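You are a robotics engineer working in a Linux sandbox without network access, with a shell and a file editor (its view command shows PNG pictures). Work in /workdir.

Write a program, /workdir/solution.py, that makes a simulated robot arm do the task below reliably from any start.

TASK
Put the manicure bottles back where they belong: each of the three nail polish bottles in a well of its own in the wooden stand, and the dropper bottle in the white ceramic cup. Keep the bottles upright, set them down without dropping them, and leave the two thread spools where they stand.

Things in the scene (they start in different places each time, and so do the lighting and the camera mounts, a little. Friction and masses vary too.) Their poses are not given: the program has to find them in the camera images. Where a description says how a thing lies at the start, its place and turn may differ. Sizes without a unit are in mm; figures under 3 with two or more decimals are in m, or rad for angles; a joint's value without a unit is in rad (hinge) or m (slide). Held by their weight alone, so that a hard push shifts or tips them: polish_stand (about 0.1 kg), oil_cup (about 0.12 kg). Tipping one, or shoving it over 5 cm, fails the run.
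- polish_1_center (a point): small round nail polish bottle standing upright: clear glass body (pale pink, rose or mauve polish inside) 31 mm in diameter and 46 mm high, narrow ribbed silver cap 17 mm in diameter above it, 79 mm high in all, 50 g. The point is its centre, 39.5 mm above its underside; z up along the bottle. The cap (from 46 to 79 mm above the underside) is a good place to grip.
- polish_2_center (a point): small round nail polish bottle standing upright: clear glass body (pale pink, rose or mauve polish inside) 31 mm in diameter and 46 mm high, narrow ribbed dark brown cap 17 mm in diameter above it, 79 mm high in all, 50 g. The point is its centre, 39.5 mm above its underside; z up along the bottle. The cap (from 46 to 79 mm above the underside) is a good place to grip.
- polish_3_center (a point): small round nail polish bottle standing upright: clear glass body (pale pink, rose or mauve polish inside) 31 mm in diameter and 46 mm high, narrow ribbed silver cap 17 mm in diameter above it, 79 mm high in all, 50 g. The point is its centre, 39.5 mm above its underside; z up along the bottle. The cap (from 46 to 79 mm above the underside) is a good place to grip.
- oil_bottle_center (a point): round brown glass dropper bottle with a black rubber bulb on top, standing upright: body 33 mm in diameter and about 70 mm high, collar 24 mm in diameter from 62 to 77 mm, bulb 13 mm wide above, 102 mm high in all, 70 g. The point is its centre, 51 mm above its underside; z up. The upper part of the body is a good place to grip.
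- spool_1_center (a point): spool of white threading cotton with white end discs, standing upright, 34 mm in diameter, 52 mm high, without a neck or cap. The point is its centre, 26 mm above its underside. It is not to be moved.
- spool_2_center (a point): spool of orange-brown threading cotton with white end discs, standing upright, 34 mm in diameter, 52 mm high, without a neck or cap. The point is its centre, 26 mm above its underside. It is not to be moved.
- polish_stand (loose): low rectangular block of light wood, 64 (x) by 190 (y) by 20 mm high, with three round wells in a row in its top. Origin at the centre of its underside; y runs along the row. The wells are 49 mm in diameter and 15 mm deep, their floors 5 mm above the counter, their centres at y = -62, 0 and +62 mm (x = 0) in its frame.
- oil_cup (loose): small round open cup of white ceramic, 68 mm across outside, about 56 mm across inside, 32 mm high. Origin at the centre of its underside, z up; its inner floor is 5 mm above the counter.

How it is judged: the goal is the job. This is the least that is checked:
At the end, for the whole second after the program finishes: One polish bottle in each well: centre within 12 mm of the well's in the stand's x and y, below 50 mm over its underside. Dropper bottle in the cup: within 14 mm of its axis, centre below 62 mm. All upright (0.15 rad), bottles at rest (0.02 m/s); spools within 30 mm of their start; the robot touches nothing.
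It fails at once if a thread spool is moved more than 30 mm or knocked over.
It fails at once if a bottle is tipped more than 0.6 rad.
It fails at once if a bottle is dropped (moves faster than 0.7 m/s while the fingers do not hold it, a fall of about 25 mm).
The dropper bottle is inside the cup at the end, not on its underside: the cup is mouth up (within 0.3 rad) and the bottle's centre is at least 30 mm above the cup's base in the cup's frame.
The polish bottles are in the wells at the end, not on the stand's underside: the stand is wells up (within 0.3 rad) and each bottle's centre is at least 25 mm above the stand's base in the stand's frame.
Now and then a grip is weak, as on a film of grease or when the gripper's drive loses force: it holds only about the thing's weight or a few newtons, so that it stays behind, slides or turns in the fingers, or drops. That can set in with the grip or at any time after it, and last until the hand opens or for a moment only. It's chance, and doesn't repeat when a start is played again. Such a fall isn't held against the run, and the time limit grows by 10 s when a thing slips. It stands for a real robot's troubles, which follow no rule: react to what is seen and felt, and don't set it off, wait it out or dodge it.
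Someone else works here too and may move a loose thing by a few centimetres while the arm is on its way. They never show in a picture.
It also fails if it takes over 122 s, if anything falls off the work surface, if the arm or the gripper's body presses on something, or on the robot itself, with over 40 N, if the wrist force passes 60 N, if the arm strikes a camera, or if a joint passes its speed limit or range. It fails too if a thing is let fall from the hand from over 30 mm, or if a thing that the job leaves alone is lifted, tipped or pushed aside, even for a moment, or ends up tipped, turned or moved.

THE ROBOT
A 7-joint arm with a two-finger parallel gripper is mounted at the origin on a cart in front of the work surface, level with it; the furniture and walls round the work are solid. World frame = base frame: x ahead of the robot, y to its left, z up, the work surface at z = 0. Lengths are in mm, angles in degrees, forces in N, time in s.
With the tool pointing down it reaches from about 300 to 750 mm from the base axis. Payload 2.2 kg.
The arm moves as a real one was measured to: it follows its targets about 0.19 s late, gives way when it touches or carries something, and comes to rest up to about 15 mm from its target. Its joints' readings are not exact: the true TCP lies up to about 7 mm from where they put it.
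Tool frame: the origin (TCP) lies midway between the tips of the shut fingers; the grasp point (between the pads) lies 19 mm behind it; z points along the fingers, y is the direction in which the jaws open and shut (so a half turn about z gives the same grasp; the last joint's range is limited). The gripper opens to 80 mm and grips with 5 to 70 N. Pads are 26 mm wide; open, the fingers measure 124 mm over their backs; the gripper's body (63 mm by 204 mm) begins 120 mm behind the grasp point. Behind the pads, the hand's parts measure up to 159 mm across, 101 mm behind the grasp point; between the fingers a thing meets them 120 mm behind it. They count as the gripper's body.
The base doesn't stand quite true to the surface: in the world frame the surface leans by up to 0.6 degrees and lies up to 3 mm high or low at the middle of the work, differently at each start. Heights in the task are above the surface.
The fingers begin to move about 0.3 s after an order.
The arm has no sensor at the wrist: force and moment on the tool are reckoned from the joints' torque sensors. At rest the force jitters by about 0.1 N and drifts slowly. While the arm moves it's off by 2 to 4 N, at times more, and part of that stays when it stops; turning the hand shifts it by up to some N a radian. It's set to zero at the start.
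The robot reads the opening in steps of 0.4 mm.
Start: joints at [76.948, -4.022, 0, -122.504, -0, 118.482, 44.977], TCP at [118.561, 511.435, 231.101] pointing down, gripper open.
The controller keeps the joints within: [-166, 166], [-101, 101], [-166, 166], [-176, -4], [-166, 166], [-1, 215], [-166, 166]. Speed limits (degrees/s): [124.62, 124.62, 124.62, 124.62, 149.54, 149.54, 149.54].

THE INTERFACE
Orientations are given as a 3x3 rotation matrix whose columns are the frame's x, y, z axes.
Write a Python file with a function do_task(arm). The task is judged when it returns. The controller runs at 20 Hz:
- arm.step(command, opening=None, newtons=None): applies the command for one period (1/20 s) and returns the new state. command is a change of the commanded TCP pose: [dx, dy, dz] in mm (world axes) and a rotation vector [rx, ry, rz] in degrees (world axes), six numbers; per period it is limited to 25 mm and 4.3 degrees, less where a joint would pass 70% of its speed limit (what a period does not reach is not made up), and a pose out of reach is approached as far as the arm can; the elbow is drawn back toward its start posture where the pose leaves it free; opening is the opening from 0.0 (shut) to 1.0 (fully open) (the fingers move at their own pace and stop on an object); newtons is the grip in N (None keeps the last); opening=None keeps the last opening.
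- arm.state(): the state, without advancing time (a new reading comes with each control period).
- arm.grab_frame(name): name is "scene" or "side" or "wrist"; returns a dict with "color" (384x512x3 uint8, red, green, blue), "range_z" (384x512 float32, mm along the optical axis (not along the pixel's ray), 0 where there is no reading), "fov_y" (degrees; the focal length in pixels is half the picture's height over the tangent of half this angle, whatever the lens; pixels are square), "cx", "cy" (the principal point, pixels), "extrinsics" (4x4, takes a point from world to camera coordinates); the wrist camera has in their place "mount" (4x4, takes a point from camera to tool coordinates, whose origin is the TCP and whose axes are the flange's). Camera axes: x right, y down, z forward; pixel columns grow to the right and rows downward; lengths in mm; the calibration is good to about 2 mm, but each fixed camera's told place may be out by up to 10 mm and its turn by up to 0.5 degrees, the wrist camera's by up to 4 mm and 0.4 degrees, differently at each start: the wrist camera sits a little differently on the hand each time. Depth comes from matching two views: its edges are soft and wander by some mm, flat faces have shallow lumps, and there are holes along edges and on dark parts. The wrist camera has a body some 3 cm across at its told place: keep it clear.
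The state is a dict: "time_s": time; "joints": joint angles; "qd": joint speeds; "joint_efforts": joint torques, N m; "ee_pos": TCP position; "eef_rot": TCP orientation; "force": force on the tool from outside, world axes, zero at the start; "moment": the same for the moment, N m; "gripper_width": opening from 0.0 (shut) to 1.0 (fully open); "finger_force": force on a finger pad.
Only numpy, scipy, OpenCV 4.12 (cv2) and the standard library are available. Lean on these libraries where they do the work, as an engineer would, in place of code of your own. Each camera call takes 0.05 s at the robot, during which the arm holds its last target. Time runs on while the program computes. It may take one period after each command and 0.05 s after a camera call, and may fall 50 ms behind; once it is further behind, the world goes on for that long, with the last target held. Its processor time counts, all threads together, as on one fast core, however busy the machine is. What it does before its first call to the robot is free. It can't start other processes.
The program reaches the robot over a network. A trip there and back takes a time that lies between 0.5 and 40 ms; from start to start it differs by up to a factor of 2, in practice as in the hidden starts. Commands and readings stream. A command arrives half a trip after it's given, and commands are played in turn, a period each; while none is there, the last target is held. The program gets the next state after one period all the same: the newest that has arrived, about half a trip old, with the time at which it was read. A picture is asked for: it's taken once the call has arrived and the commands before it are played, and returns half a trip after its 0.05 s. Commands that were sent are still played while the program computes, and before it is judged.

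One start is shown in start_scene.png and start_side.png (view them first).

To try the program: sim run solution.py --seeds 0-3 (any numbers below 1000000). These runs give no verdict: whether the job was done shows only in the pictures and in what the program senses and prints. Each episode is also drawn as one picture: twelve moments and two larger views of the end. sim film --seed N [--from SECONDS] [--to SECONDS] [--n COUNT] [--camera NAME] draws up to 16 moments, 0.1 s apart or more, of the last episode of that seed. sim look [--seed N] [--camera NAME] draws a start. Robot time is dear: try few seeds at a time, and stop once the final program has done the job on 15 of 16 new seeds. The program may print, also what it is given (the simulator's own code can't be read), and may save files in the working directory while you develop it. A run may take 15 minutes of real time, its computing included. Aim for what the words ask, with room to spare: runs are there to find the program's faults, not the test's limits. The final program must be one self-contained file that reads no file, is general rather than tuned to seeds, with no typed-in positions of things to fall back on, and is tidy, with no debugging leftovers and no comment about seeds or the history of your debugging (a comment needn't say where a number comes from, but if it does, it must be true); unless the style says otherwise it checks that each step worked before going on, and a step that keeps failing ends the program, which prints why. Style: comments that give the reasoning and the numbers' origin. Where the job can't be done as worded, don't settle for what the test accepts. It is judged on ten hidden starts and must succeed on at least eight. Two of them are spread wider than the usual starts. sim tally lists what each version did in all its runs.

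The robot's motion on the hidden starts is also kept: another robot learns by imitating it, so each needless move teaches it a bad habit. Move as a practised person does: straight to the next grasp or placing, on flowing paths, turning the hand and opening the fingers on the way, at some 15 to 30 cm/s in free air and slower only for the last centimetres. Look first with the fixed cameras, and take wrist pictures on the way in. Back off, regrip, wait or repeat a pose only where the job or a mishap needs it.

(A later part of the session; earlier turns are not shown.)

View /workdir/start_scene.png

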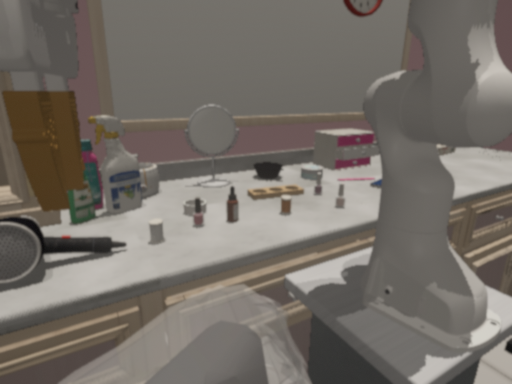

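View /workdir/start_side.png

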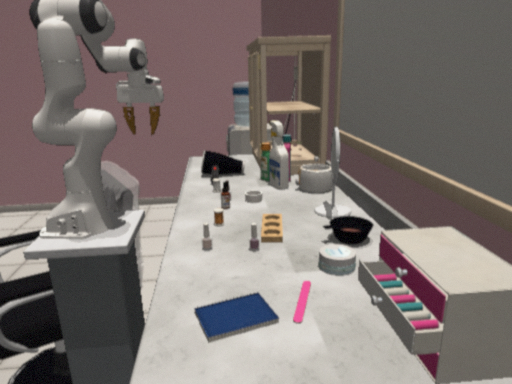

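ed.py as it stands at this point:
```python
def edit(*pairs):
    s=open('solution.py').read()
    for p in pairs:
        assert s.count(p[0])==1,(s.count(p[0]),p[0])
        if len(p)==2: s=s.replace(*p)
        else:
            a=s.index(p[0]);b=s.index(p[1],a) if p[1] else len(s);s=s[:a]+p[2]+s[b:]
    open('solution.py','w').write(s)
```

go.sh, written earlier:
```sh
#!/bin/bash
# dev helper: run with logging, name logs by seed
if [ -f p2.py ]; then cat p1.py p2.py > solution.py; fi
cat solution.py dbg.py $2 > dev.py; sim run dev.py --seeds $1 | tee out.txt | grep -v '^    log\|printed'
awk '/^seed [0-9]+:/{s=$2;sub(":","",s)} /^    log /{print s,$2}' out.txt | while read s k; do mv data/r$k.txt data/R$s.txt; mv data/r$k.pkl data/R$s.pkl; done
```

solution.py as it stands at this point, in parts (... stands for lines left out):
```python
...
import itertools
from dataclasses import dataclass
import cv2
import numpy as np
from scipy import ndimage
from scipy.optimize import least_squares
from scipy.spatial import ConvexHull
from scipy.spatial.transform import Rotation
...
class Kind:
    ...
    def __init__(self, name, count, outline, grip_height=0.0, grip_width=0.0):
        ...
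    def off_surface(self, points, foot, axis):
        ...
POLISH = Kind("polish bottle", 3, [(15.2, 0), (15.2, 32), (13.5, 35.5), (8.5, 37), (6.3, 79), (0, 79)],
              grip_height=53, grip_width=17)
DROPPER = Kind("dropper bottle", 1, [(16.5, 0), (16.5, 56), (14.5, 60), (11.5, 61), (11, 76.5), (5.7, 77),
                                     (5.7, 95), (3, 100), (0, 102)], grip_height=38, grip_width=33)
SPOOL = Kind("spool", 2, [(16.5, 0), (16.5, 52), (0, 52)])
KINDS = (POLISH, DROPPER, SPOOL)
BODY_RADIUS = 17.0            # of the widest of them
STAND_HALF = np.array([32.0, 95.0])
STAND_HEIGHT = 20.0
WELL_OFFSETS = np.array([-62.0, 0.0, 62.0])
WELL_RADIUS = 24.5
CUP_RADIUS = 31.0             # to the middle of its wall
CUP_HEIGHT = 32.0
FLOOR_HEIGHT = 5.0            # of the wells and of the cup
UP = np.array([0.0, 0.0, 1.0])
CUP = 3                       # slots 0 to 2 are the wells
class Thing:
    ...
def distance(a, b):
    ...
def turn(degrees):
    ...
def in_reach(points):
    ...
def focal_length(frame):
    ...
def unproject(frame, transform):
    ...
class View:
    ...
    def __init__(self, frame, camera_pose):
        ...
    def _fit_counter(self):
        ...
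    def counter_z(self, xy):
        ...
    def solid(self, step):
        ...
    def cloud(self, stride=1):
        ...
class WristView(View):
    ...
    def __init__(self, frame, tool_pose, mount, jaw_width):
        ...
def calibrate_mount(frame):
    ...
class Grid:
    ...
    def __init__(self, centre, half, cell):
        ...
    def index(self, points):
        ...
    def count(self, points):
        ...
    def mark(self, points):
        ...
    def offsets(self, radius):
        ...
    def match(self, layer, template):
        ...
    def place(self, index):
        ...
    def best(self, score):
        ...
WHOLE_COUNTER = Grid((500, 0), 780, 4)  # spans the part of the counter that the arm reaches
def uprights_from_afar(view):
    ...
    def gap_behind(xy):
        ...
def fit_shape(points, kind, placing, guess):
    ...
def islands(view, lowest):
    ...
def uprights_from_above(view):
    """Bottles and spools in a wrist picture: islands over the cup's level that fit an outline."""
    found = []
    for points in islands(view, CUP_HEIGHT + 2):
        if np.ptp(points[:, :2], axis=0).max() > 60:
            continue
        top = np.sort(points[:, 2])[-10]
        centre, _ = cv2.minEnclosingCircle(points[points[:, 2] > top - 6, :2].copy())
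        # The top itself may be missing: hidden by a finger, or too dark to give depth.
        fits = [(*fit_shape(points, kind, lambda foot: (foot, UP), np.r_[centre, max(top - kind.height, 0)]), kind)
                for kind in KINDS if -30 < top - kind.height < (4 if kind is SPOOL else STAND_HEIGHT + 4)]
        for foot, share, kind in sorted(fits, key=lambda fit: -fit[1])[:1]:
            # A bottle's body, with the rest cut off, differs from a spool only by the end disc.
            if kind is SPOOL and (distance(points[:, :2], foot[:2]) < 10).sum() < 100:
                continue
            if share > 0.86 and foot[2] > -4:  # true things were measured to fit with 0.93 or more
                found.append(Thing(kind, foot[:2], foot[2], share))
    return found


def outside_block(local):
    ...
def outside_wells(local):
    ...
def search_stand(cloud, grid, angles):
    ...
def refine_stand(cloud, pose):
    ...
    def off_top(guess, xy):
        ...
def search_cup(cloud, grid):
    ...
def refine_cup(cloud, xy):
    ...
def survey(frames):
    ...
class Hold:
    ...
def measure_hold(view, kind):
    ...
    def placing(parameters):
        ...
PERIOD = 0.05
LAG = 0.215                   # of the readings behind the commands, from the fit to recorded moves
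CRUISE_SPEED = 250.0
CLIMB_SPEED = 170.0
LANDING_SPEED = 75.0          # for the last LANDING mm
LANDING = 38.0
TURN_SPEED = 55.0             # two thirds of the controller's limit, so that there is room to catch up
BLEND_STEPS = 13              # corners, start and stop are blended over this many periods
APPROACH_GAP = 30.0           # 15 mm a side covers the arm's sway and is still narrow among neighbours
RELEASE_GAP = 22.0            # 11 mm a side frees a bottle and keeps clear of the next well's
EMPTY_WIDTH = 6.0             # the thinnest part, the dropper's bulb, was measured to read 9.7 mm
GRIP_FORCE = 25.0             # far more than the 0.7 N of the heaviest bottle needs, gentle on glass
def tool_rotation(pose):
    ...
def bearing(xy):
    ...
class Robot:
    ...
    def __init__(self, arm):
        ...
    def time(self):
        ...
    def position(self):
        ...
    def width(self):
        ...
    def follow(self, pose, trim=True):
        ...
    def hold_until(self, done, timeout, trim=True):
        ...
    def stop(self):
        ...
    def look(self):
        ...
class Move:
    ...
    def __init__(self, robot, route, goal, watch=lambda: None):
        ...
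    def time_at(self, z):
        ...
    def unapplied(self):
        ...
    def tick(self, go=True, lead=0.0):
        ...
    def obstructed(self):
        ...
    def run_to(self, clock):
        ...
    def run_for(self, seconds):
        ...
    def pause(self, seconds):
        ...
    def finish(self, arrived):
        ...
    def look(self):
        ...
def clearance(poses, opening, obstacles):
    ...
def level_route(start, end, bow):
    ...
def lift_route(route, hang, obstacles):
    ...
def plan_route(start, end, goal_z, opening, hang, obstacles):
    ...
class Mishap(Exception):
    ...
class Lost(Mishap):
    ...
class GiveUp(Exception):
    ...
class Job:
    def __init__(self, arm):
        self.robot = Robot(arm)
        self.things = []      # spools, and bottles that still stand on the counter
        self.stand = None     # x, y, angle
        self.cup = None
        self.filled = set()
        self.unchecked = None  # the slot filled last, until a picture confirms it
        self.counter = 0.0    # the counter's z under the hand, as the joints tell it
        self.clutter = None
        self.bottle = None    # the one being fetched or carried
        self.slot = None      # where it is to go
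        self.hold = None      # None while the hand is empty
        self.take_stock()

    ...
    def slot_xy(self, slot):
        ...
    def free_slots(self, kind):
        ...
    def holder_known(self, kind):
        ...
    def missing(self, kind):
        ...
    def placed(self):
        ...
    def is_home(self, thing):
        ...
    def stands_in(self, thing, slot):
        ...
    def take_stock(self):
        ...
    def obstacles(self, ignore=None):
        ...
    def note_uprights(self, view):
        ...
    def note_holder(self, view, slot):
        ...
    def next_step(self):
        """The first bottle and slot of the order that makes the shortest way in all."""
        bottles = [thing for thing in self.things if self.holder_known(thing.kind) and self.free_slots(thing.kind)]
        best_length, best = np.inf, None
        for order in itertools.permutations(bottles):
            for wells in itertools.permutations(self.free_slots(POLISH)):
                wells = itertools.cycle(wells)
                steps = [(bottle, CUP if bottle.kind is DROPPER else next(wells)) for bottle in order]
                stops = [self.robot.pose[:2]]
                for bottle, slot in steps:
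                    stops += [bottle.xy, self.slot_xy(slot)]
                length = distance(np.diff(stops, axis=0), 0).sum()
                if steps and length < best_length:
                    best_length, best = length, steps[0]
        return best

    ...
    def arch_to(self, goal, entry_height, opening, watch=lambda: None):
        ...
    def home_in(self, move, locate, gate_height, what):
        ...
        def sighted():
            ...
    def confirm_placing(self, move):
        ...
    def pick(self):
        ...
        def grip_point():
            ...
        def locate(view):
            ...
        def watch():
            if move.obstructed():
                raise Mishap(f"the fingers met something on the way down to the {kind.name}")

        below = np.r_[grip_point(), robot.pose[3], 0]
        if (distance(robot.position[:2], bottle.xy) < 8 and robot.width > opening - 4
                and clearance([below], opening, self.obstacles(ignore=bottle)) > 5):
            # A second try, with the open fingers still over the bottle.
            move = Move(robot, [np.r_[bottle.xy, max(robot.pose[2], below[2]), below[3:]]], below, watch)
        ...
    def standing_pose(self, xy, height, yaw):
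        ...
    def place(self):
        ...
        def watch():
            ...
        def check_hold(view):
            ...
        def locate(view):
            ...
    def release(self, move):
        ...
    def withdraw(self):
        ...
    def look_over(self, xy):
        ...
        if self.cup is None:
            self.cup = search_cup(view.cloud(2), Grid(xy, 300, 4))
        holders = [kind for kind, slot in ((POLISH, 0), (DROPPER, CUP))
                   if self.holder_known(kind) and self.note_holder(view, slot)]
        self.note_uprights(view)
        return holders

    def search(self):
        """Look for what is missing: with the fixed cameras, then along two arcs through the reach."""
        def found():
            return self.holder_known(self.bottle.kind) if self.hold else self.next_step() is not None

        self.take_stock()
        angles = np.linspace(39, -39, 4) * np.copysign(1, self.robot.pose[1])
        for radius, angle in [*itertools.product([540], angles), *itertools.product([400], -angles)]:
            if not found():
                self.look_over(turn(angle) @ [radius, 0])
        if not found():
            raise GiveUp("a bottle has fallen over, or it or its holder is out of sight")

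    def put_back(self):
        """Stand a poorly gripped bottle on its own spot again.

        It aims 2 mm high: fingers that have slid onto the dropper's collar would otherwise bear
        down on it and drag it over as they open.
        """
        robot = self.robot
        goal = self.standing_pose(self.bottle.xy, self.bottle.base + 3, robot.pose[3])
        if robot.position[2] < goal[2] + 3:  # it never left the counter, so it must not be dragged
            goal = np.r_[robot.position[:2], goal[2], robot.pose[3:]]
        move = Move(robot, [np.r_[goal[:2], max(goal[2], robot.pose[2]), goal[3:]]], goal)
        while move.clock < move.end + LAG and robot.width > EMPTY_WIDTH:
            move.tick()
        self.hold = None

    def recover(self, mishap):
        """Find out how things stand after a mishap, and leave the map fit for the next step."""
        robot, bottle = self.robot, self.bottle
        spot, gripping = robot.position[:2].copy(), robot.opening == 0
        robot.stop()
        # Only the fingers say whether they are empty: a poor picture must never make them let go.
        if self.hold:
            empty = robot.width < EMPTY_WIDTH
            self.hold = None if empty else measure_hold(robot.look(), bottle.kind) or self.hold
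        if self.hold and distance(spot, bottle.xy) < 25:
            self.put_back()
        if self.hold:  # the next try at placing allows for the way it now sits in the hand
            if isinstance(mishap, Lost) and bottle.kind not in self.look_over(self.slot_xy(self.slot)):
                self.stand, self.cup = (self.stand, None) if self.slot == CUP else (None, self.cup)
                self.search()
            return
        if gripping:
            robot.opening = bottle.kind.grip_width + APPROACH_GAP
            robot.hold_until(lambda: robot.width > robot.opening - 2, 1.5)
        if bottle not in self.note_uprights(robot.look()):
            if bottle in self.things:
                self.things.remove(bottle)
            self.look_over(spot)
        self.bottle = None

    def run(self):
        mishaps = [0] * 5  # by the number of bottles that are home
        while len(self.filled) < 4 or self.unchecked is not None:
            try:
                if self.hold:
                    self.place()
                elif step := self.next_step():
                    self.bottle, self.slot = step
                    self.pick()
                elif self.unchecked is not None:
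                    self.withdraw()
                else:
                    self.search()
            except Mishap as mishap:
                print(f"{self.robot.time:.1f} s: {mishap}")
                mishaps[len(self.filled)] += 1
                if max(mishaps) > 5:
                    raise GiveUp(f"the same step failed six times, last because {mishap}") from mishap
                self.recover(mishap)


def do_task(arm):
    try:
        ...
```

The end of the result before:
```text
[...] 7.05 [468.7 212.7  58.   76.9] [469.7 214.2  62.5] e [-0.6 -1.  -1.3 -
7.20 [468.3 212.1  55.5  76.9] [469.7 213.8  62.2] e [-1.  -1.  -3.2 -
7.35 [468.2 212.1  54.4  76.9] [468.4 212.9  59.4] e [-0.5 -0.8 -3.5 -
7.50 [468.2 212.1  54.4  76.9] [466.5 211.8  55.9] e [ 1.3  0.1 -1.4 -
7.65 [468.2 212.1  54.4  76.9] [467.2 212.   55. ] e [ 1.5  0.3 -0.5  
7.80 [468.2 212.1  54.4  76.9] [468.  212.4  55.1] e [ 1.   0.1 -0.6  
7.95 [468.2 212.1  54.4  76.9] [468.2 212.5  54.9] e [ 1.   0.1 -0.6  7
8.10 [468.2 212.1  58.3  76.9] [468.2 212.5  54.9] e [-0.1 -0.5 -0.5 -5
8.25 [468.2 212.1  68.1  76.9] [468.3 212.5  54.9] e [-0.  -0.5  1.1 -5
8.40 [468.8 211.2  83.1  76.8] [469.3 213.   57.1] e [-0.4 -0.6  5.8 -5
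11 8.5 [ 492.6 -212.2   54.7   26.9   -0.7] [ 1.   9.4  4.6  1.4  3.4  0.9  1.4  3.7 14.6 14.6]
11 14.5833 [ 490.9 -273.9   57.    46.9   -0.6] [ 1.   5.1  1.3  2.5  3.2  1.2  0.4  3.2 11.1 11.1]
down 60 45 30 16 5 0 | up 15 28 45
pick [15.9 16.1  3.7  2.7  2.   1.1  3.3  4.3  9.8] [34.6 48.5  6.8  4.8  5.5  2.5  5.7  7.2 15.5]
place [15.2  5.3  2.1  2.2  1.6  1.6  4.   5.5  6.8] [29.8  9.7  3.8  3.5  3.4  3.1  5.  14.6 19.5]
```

```bash
cd /workdir; python3 - <<'E'
from ed import edit
edit(
("    def search(self):","    def run(self)",'''    def search(self):
        """Look for what is missing: with the fixed cameras, then along two arcs through the reach."""
        self.take_stock()
        self.sweep(lambda: self.next_step() is not None, "a bottle has fallen over, or is out of sight")

    def sweep(self, found, complaint):
        # At 26 degrees apart the pictures overlap by about half.
        angles = np.linspace(39, -39, 4) * np.copysign(1, self.robot.pose[1])
        for radius, angle in [*itertools.product([540], angles), *itertools.product([400], -angles)]:
            if found() or len(self.filled) == 4:
                return
            self.look_over(turn(angle) @ [radius, 0])
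        if not found():
            raise GiveUp(complaint)

    def find_holder(self):
        """Find the carried bottle's holder again: near its old place, or else anywhere in reach."""
        kind = self.bottle.kind
        if kind not in self.look_over(self.slot_xy(self.slot)):
            self.stand, self.cup = (self.stand, None) if self.slot == CUP else (None, self.cup)
            self.sweep(lambda: self.holder_known(kind), f"the {kind.name}'s holder is out of sight")

    def set_down(self):
        """Stand a poorly gripped bottle on the spot that the map has for it, just below the hand.

        It aims 2 mm high: fingers that have slid onto the dropper's collar would otherwise bear
        down on it and drag it over as they open.
        """
        robot = self.robot
        goal = self.standing_pose(self.bottle.xy, self.bottle.base + 3, robot.pose[3])
        if robot.position[2] < goal[2] + 3:  # it is standing already, so it must not be dragged
            goal = np.r_[robot.position[:2], goal[2], robot.pose[3:]]
        move = Move(robot, [np.r_[goal[:2], max(goal[2], robot.pose[2]), goal[3:]]], goal)
        while (move.clock < move.end + LAG and distance(robot.position, goal[:3]) > 1.5
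               and robot.width > EMPTY_WIDTH):
            move.tick()
        self.hold = None

    def recover(self, mishap):
        """Find out how things stand after a mishap, and leave the map fit for the next step."""
        robot, bottle = self.robot, self.bottle
        spot, gripping = robot.position[:2].copy(), robot.opening == 0
        robot.stop()
        # Only the fingers say whether they are empty: a poor picture must never make them let go.
        if robot.width < EMPTY_WIDTH:
            self.hold = None
        if self.hold:
            self.hold = measure_hold(robot.look(), bottle.kind) or self.hold
            foot = robot.position + robot.state["eef_rot"] @ self.hold.foot
            lost = isinstance(mishap, Lost)
            if (not lost and distance(foot[:2], self.slot_xy(self.slot)) < 9
                    and foot[2] < self.counter + STAND_HEIGHT - 5):  # it has slid down into its slot
                bottle.xy, bottle.base = foot[:2], FLOOR_HEIGHT
            elif distance(spot, bottle.xy) > 25:
                # No spot below is known to be free. The next try allows for how it now sits.
                if lost:
                    self.find_holder()
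                return
            self.set_down()
        if gripping:
            robot.opening = bottle.kind.grip_width + APPROACH_GAP
            robot.hold_until(lambda: robot.width > robot.opening - 2, 1.5)
        view = robot.look()
        if bottle not in self.note_uprights(view) and bottle in self.things:
            self.things.remove(bottle)
            self.note_uprights(view)  # now that it counts as missing, it is taken wherever it stands
        self.bottle = None
        if self.missing(POLISH) > 0 or self.missing(DROPPER) > 0:
            self.look_over(spot)

'''),
("                self.recover(mishap)\n","                self.recover(mishap)\n        if self.robot.pose[2] < self.counter + 130:  # a mishap ended with the hand still at the bottle\n            self.withdraw()\n"),
('"a bottle has fallen over, or is out of sight"','\n                   "a bottle has fallen over, or it or its holder is out of sight"'),
("is not None, \n","is not None,\n"),
("        fits = [(*fit_shape(points, kind, lambda foot: (foot, UP), np.r_[centre, max(top - kind.height, 0)]), kind)\n                for kind in KINDS if -30 < top - kind.height < (4 if kind is SPOOL else STAND_HEIGHT + 4)]\n",
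"""        guesses = {kind: np.r_[centre, max(top - kind.height, 0)] for kind in KINDS
                   if -30 < top - kind.height < (4 if kind is SPOOL else STAND_HEIGHT + 4)}
        fits = [(*fit_shape(points, kind, lambda foot: (foot, UP), guess), kind)
                for kind, guess in guesses.items()]
"""),
("        bottles = [thing for thing in self.things if self.holder_known","        bottles = [thing for thing in self.things\n                   if self.holder_known"),
("fit with 0.93 or more","fit with 0.91 or more"),
("Move(robot, [np.r_[bottle.xy, max(robot.pose[2], below[2]), below[3:]]], below, watch)","Move(robot, [np.r_[bottle.xy, max(robot.pose[2], below[2]), below[3:]]], below, watch)"),
("self.unchecked = None  # the slot filled last, until a picture confirms it\n        self.counter = 0.0    # the counter's z under the hand","self.unchecked = None  # the slot filled last, until a picture confirms it\n        self.counter = 0.0    # the counter's z at the latest target"),
)
E
sim run solution.py --seeds 100-107; sim tally | tail -2
```

```text
seed 100: ran (30.69 s, 0.07 s of it while the program computed)
  peaks (forces smoothed over 0.04 s; joint_speed as a share of its limit): {'wrist_N': 4.41, 'joint_speed': 0.39}
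  printed:
    All four bottles were seen standing in their places.
seed 101: ran (31.87 s, 0.12 s of it while the program computed)
  peaks (forces smoothed over 0.04 s; joint_speed as a share of its limit): {'wrist_N': 3.6, 'joint_speed': 0.42}
  printed:
    All four bottles were seen standing in their places.
seed 102: ran (28.82 s, 0.12 s of it while the program computed)
  peaks (forces smoothed over 0.04 s; joint_speed as a share of its limit): {'wrist_N': 3.84, 'joint_speed': 0.43}; upsets: ['polish_1 was moved 26 mm at 1.7 s']
  printed:
    All four bottles were seen standing in their places.
seed 103: ran (36.68 s, 0.14 s of it while the program computed)
  peaks (forces smoothed over 0.04 s; joint_speed as a share of its limit): {'wrist_N': 3.21, 'joint_speed': 0.52}; upsets: ['polish_1 was moved 18 mm at 1.2 s']
  printed:
    27.0 s: the grip on the polish bottle went slack
    All four bottles were seen standing in their places.
seed 104: ran (29.82 s, 0.12 s of it while the program computed)
  peaks (forces smoothed over 0.04 s; joint_speed as a share of its limit): {'wrist_N': 6.72, 'joint_speed': 0.48}
  printed:
    All four bottles were seen standing in their places.
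seed 105: ran (29.74 s, 0.17 s of it while the program computed)
  peaks (forces smoothed over 0.04 s; joint_speed as a share of its limit): {'wrist_N': 4.01, 'joint_speed': 0.3}; upsets: ['polish_1 was moved 29 mm at 13.9 s']
  printed:
    All four bottles were seen standing in their places.
seed 106: ran (35.68 s, 0.08 s of it while the program computed)
  peaks (forces smoothed over 0.04 s; joint_speed as a share of its limit): {'wrist_N': 3.63, 'joint_speed': 0.43}
  printed:
    4.2 s: the polish bottle shifted by 13 mm in the fingers
    All four bottles were seen standing in their places.
seed 107: ran (31.82 s, 0.07 s of it while the program computed)
  peaks (forces smoothed over 0.04 s; joint_speed as a share of its limit): {'wrist_N': 3.51, 'joint_speed': 0.43}
  printed:
    All four bottles were seen standing in their places.
seed 100 drawn, picture: /workdir/pics/film_40_100.png
seed 101 drawn, picture: /workdir/pics/film_40_101.png
seed 102 drawn, picture: /workdir/pics/film_40_102.png
seed 103 drawn, picture: /workdir/pics/film_40_103.png
seed 104 drawn, picture: /workdir/pics/film_40_104.png
seed 105 drawn, picture: /workdir/pics/film_40_105.png
seed 106 drawn, picture: /workdir/pics/film_40_106.png
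seed 107 drawn, picture: /workdir/pics/film_40_107.png
8 run
version 11, dev.py: 2 runs, on seeds 9,11; peak wrist force 4 N, highest fall 0 mm, largest shift of a thing to be left alone 0 mm
version 12, solution.py as it stands: 8 runs, on seeds 100-107; peak wrist force 7 N, highest fall 0 mm, largest shift of a thing to be left alone 0 mm
```

```bash
cd /workdir; sim run solution.py --seeds 108-115 | grep -v 'printed\|drawn'; sim tally | tail -1; python3 - <<'E'
import cv2,glob,numpy as np
for n,r in(('a',range(100,108)),('b',range(108,116))):
    o=[]
    for s in r:
        im=cv2.imread(glob.glob(f'pics/film_*_{s}.png')[0])[675:]
        t=np.hstack([cv2.resize(im[:,:600],(480,360)),cv2.resize(im[185:335,790:990],(480,360),interpolation=cv2.INTER_CUBIC)]);cv2.putText(t,str(s),(490,30),0,1,(0,0,255),2);o.append(t)
    cv2.imwrite(f'pics/{n}.png',np.vstack([np.hstack(o[i:i+2]) for i in range(0,8,2)]))
E
```

View /workdir/pics/a.png

View /workdir/pics/b.png

```text
seed 108: ran (32.07 s, 0.07 s of it while the program computed)
  peaks (forces smoothed over 0.04 s; joint_speed as a share of its limit): {'wrist_N': 6.11, 'joint_speed': 0.44}; upsets: ['polish_1 was moved 27 mm at 1.9 s']
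    All four bottles were seen standing in their places.
seed 109: ran (37.34 s, 0.12 s of it while the program computed)
  peaks (forces smoothed over 0.04 s; joint_speed as a share of its limit): {'wrist_N': 3.47, 'joint_speed': 0.27}
    13.3 s: the polish bottle shifted by 11 mm in the fingers
    All four bottles were seen standing in their places.
seed 110: ran (41.4 s, 0.07 s of it while the program computed)
  peaks (forces smoothed over 0.04 s; joint_speed as a share of its limit): {'wrist_N': 4.05, 'joint_speed': 0.47}
    19.9 s: the polish bottle shifted by 11 mm in the fingers
    23.4 s: the grip on the polish bottle went slack
    All four bottles were seen standing in their places.
seed 111: ran (31.92 s, 0.13 s of it while the program computed)
  peaks (forces smoothed over 0.04 s; joint_speed as a share of its limit): {'wrist_N': 2.11, 'joint_speed': 0.43}
    All four bottles were seen standing in their places.
seed 112: ran (30.52 s, 0.12 s of it while the program computed)
  peaks (forces smoothed over 0.04 s; joint_speed as a share of its limit): {'wrist_N': 4.72, 'joint_speed': 0.44}
    All four bottles were seen standing in their places.
seed 113: ran (29.62 s, 0.11 s of it while the program computed)
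  peaks (forces smoothed over 0.04 s; joint_speed as a share of its limit): {'wrist_N': 5.06, 'joint_speed': 0.39}
    All four bottles were seen standing in their places.
seed 114: ran (35.01 s, 0.07 s of it while the program computed)
  peaks (forces smoothed over 0.04 s; joint_speed as a share of its limit): {'wrist_N': 3.77, 'joint_speed': 0.32}
    4.7 s: the polish bottle shifted by 12 mm in the fingers
    All four bottles were seen standing in their places.
seed 115: ran (35.76 s, 0.07 s of it while the program computed)
  peaks (forces smoothed over 0.04 s; joint_speed as a share of its limit): {'wrist_N': 3.42, 'joint_speed': 0.44}
    4.5 s: the polish bottle shifted by 12 mm in the fingers
    All four bottles were seen standing in their places.
8 run
version 12, solution.py as it stands: 16 runs, on seeds 100-115; peak wrist force 7 N, highest fall 0 mm, largest shift of a thing to be left alone 0 mm
```

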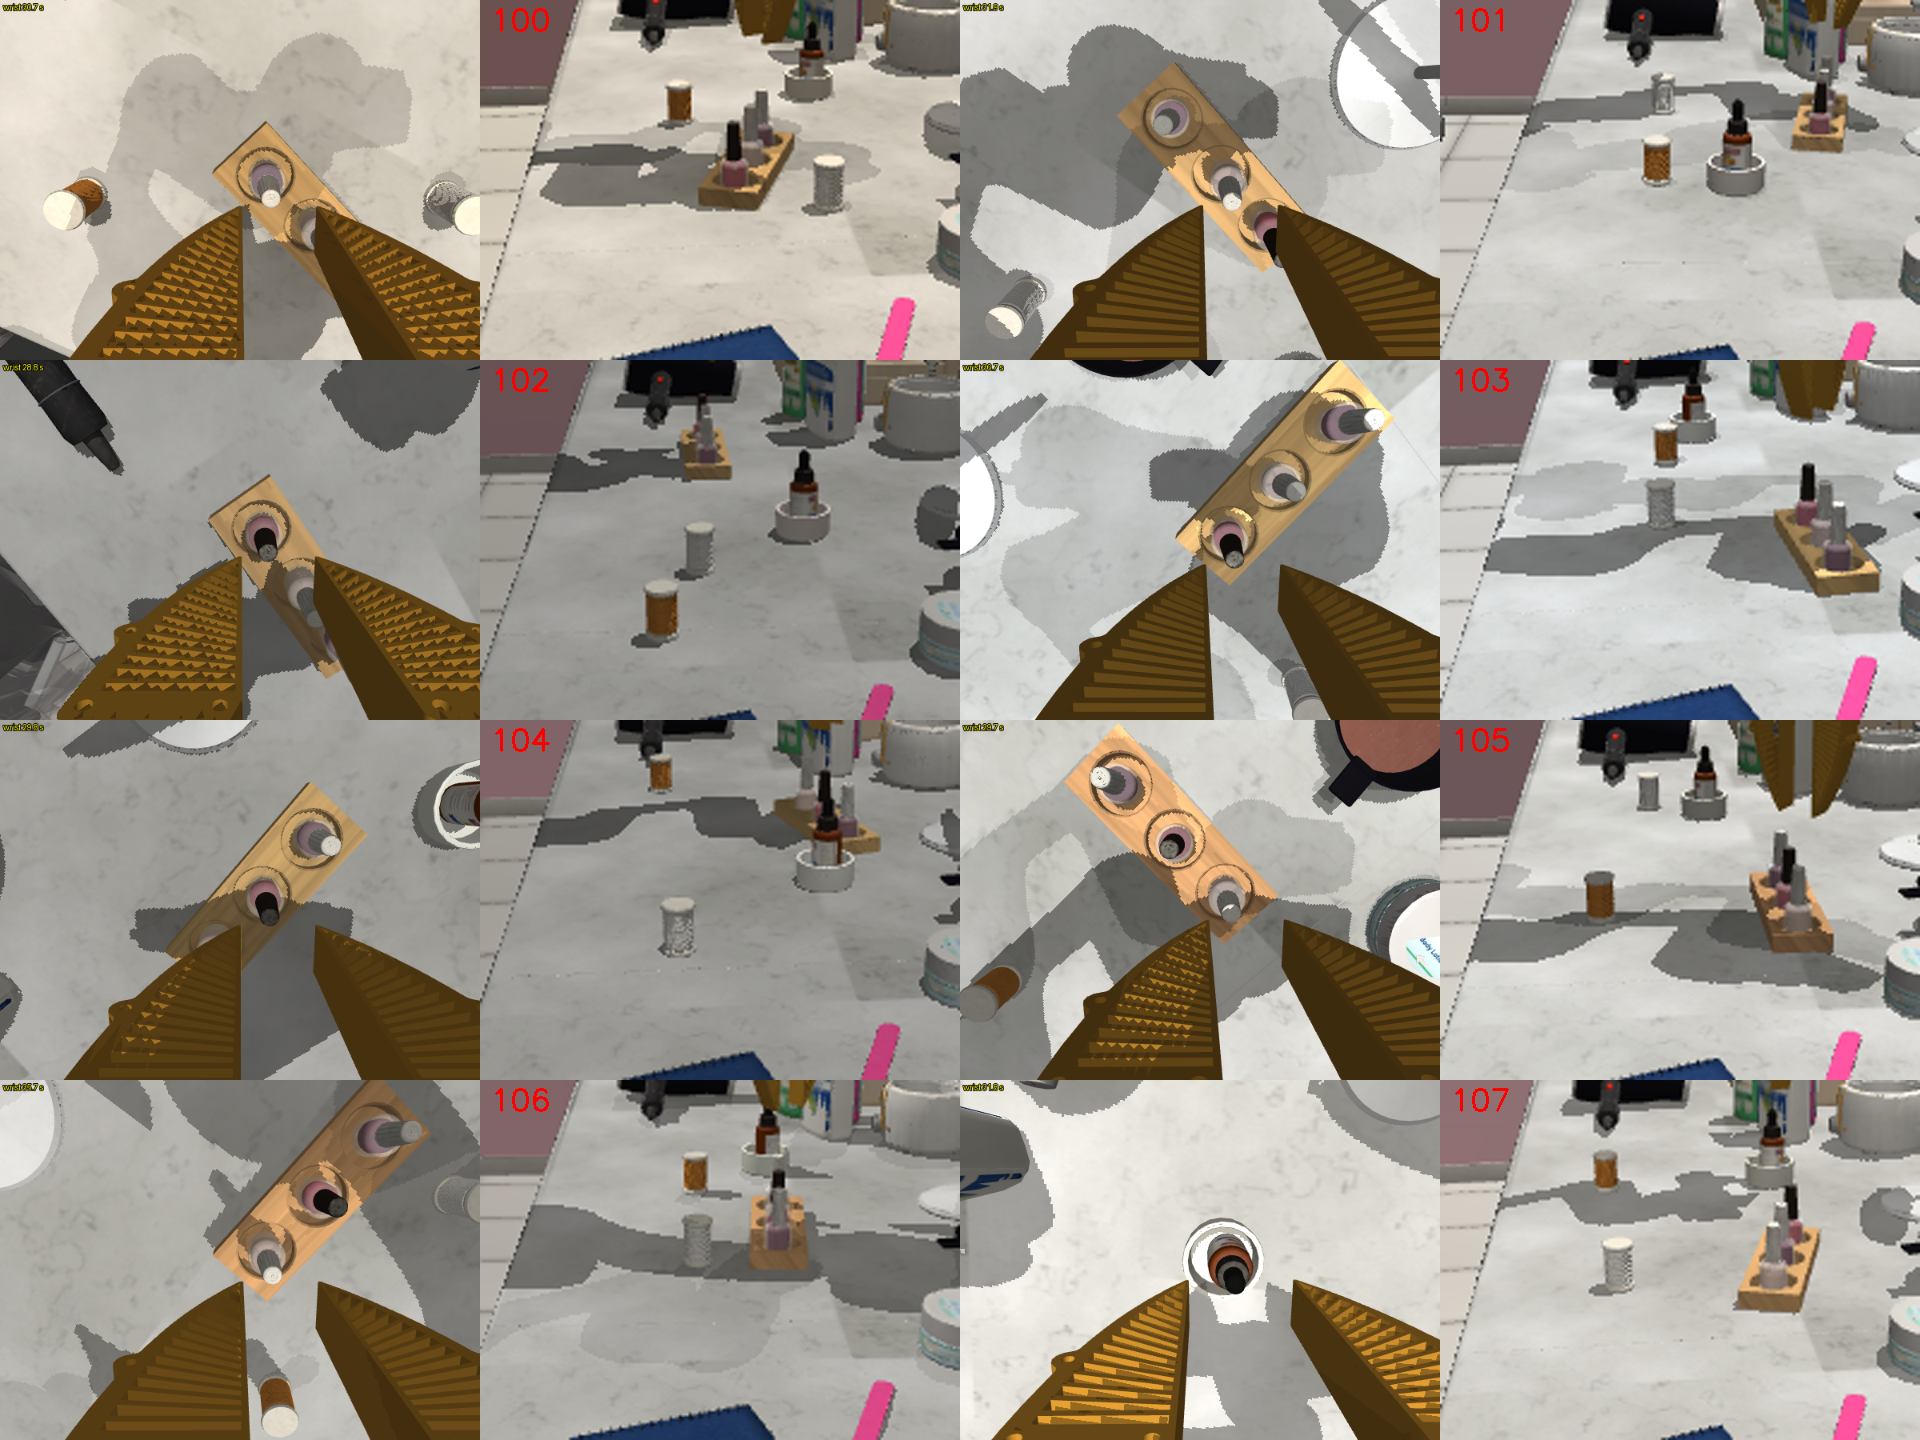

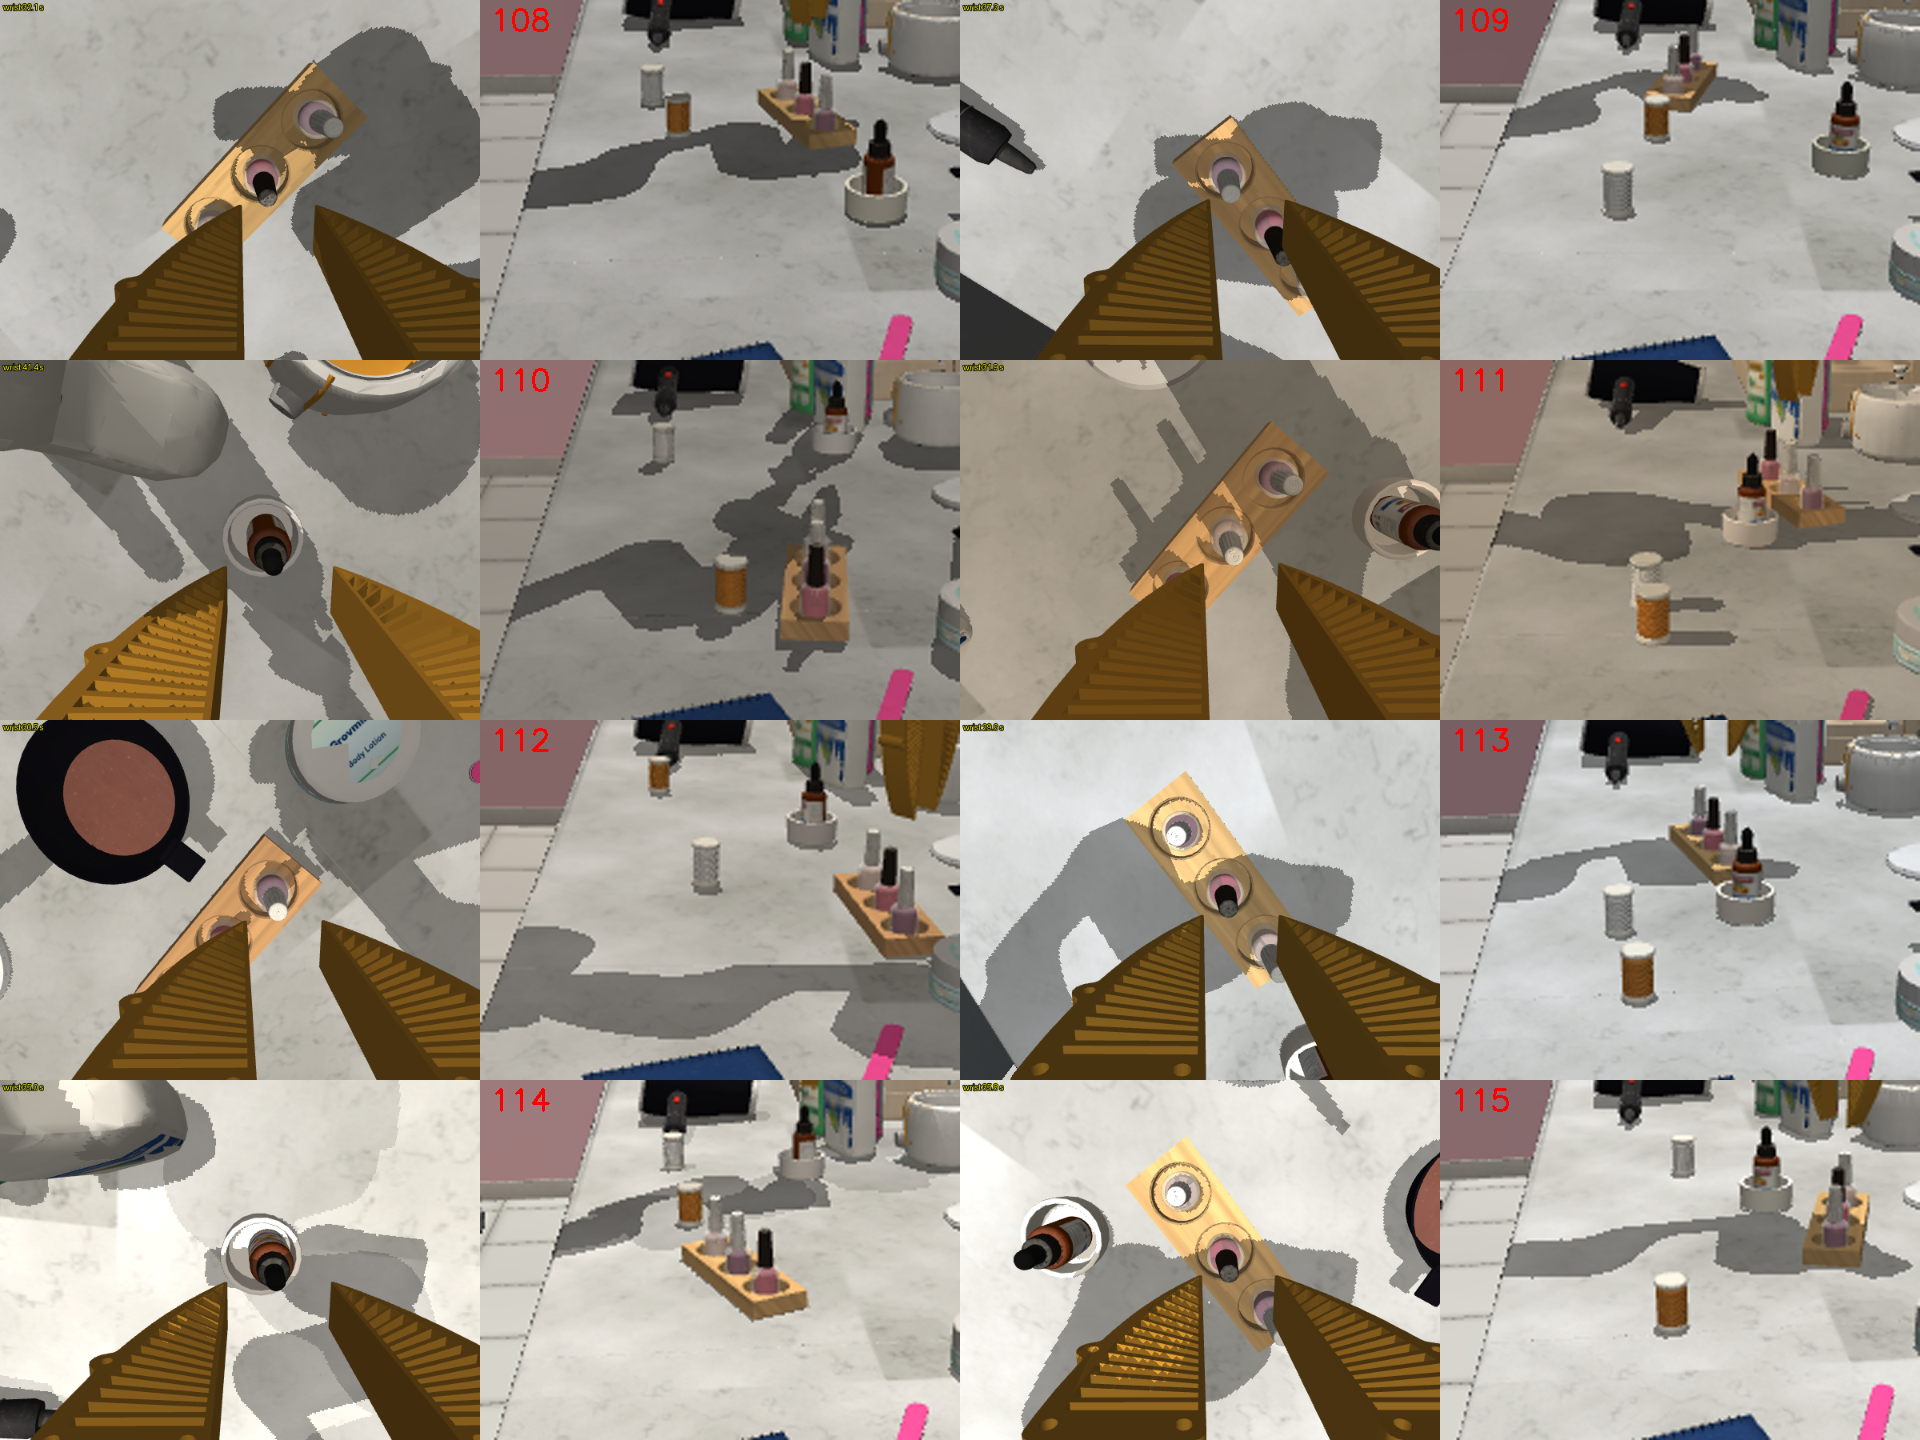

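```bash
cd /workdir; p=$(sim film --seed 115 --from 3.9 --to 9.4 --n 16 --camera wrist | awk '{print $2}'); cp $p pics/a.png; grep -n -i 'seed\|pickle\|open(' solution.py; mkdir -p dev && mv probe*.py v*.py t[0-9].py tune.py id*.py inj*.py dbg.py dev.py ed.py an.py st.py wk.py salv.py go.sh out.txt dev/; rm -rf data __pycache__; ls; sim tally | tail -1
```

View /workdir/pics/a.png

```text
dev
pics
solution.py
start_scene.png
start_side.png
version 12, solution.py as it stands: 16 runs, on seeds 100-115; peak wrist force 7 N, highest fall 0 mm, largest shift of a thing to be left alone 0 mm
```

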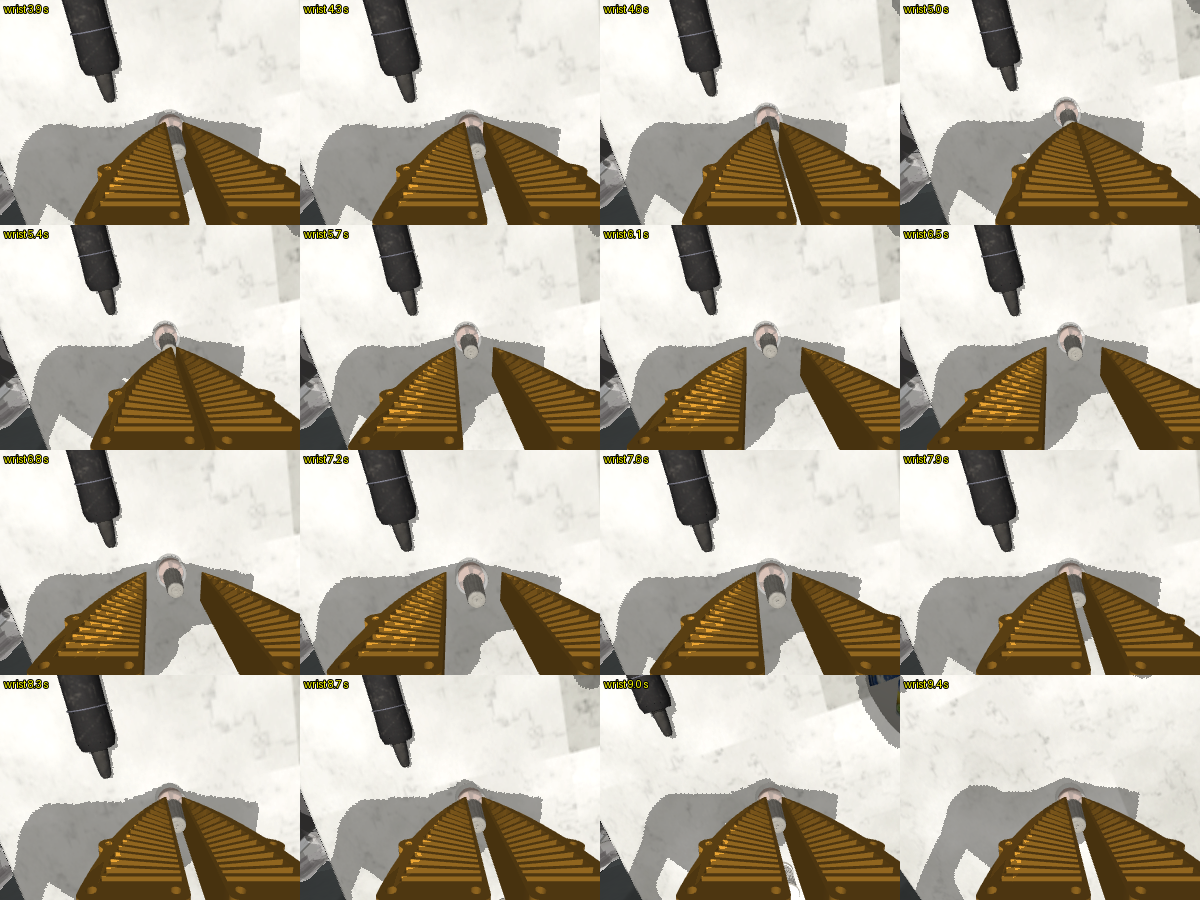

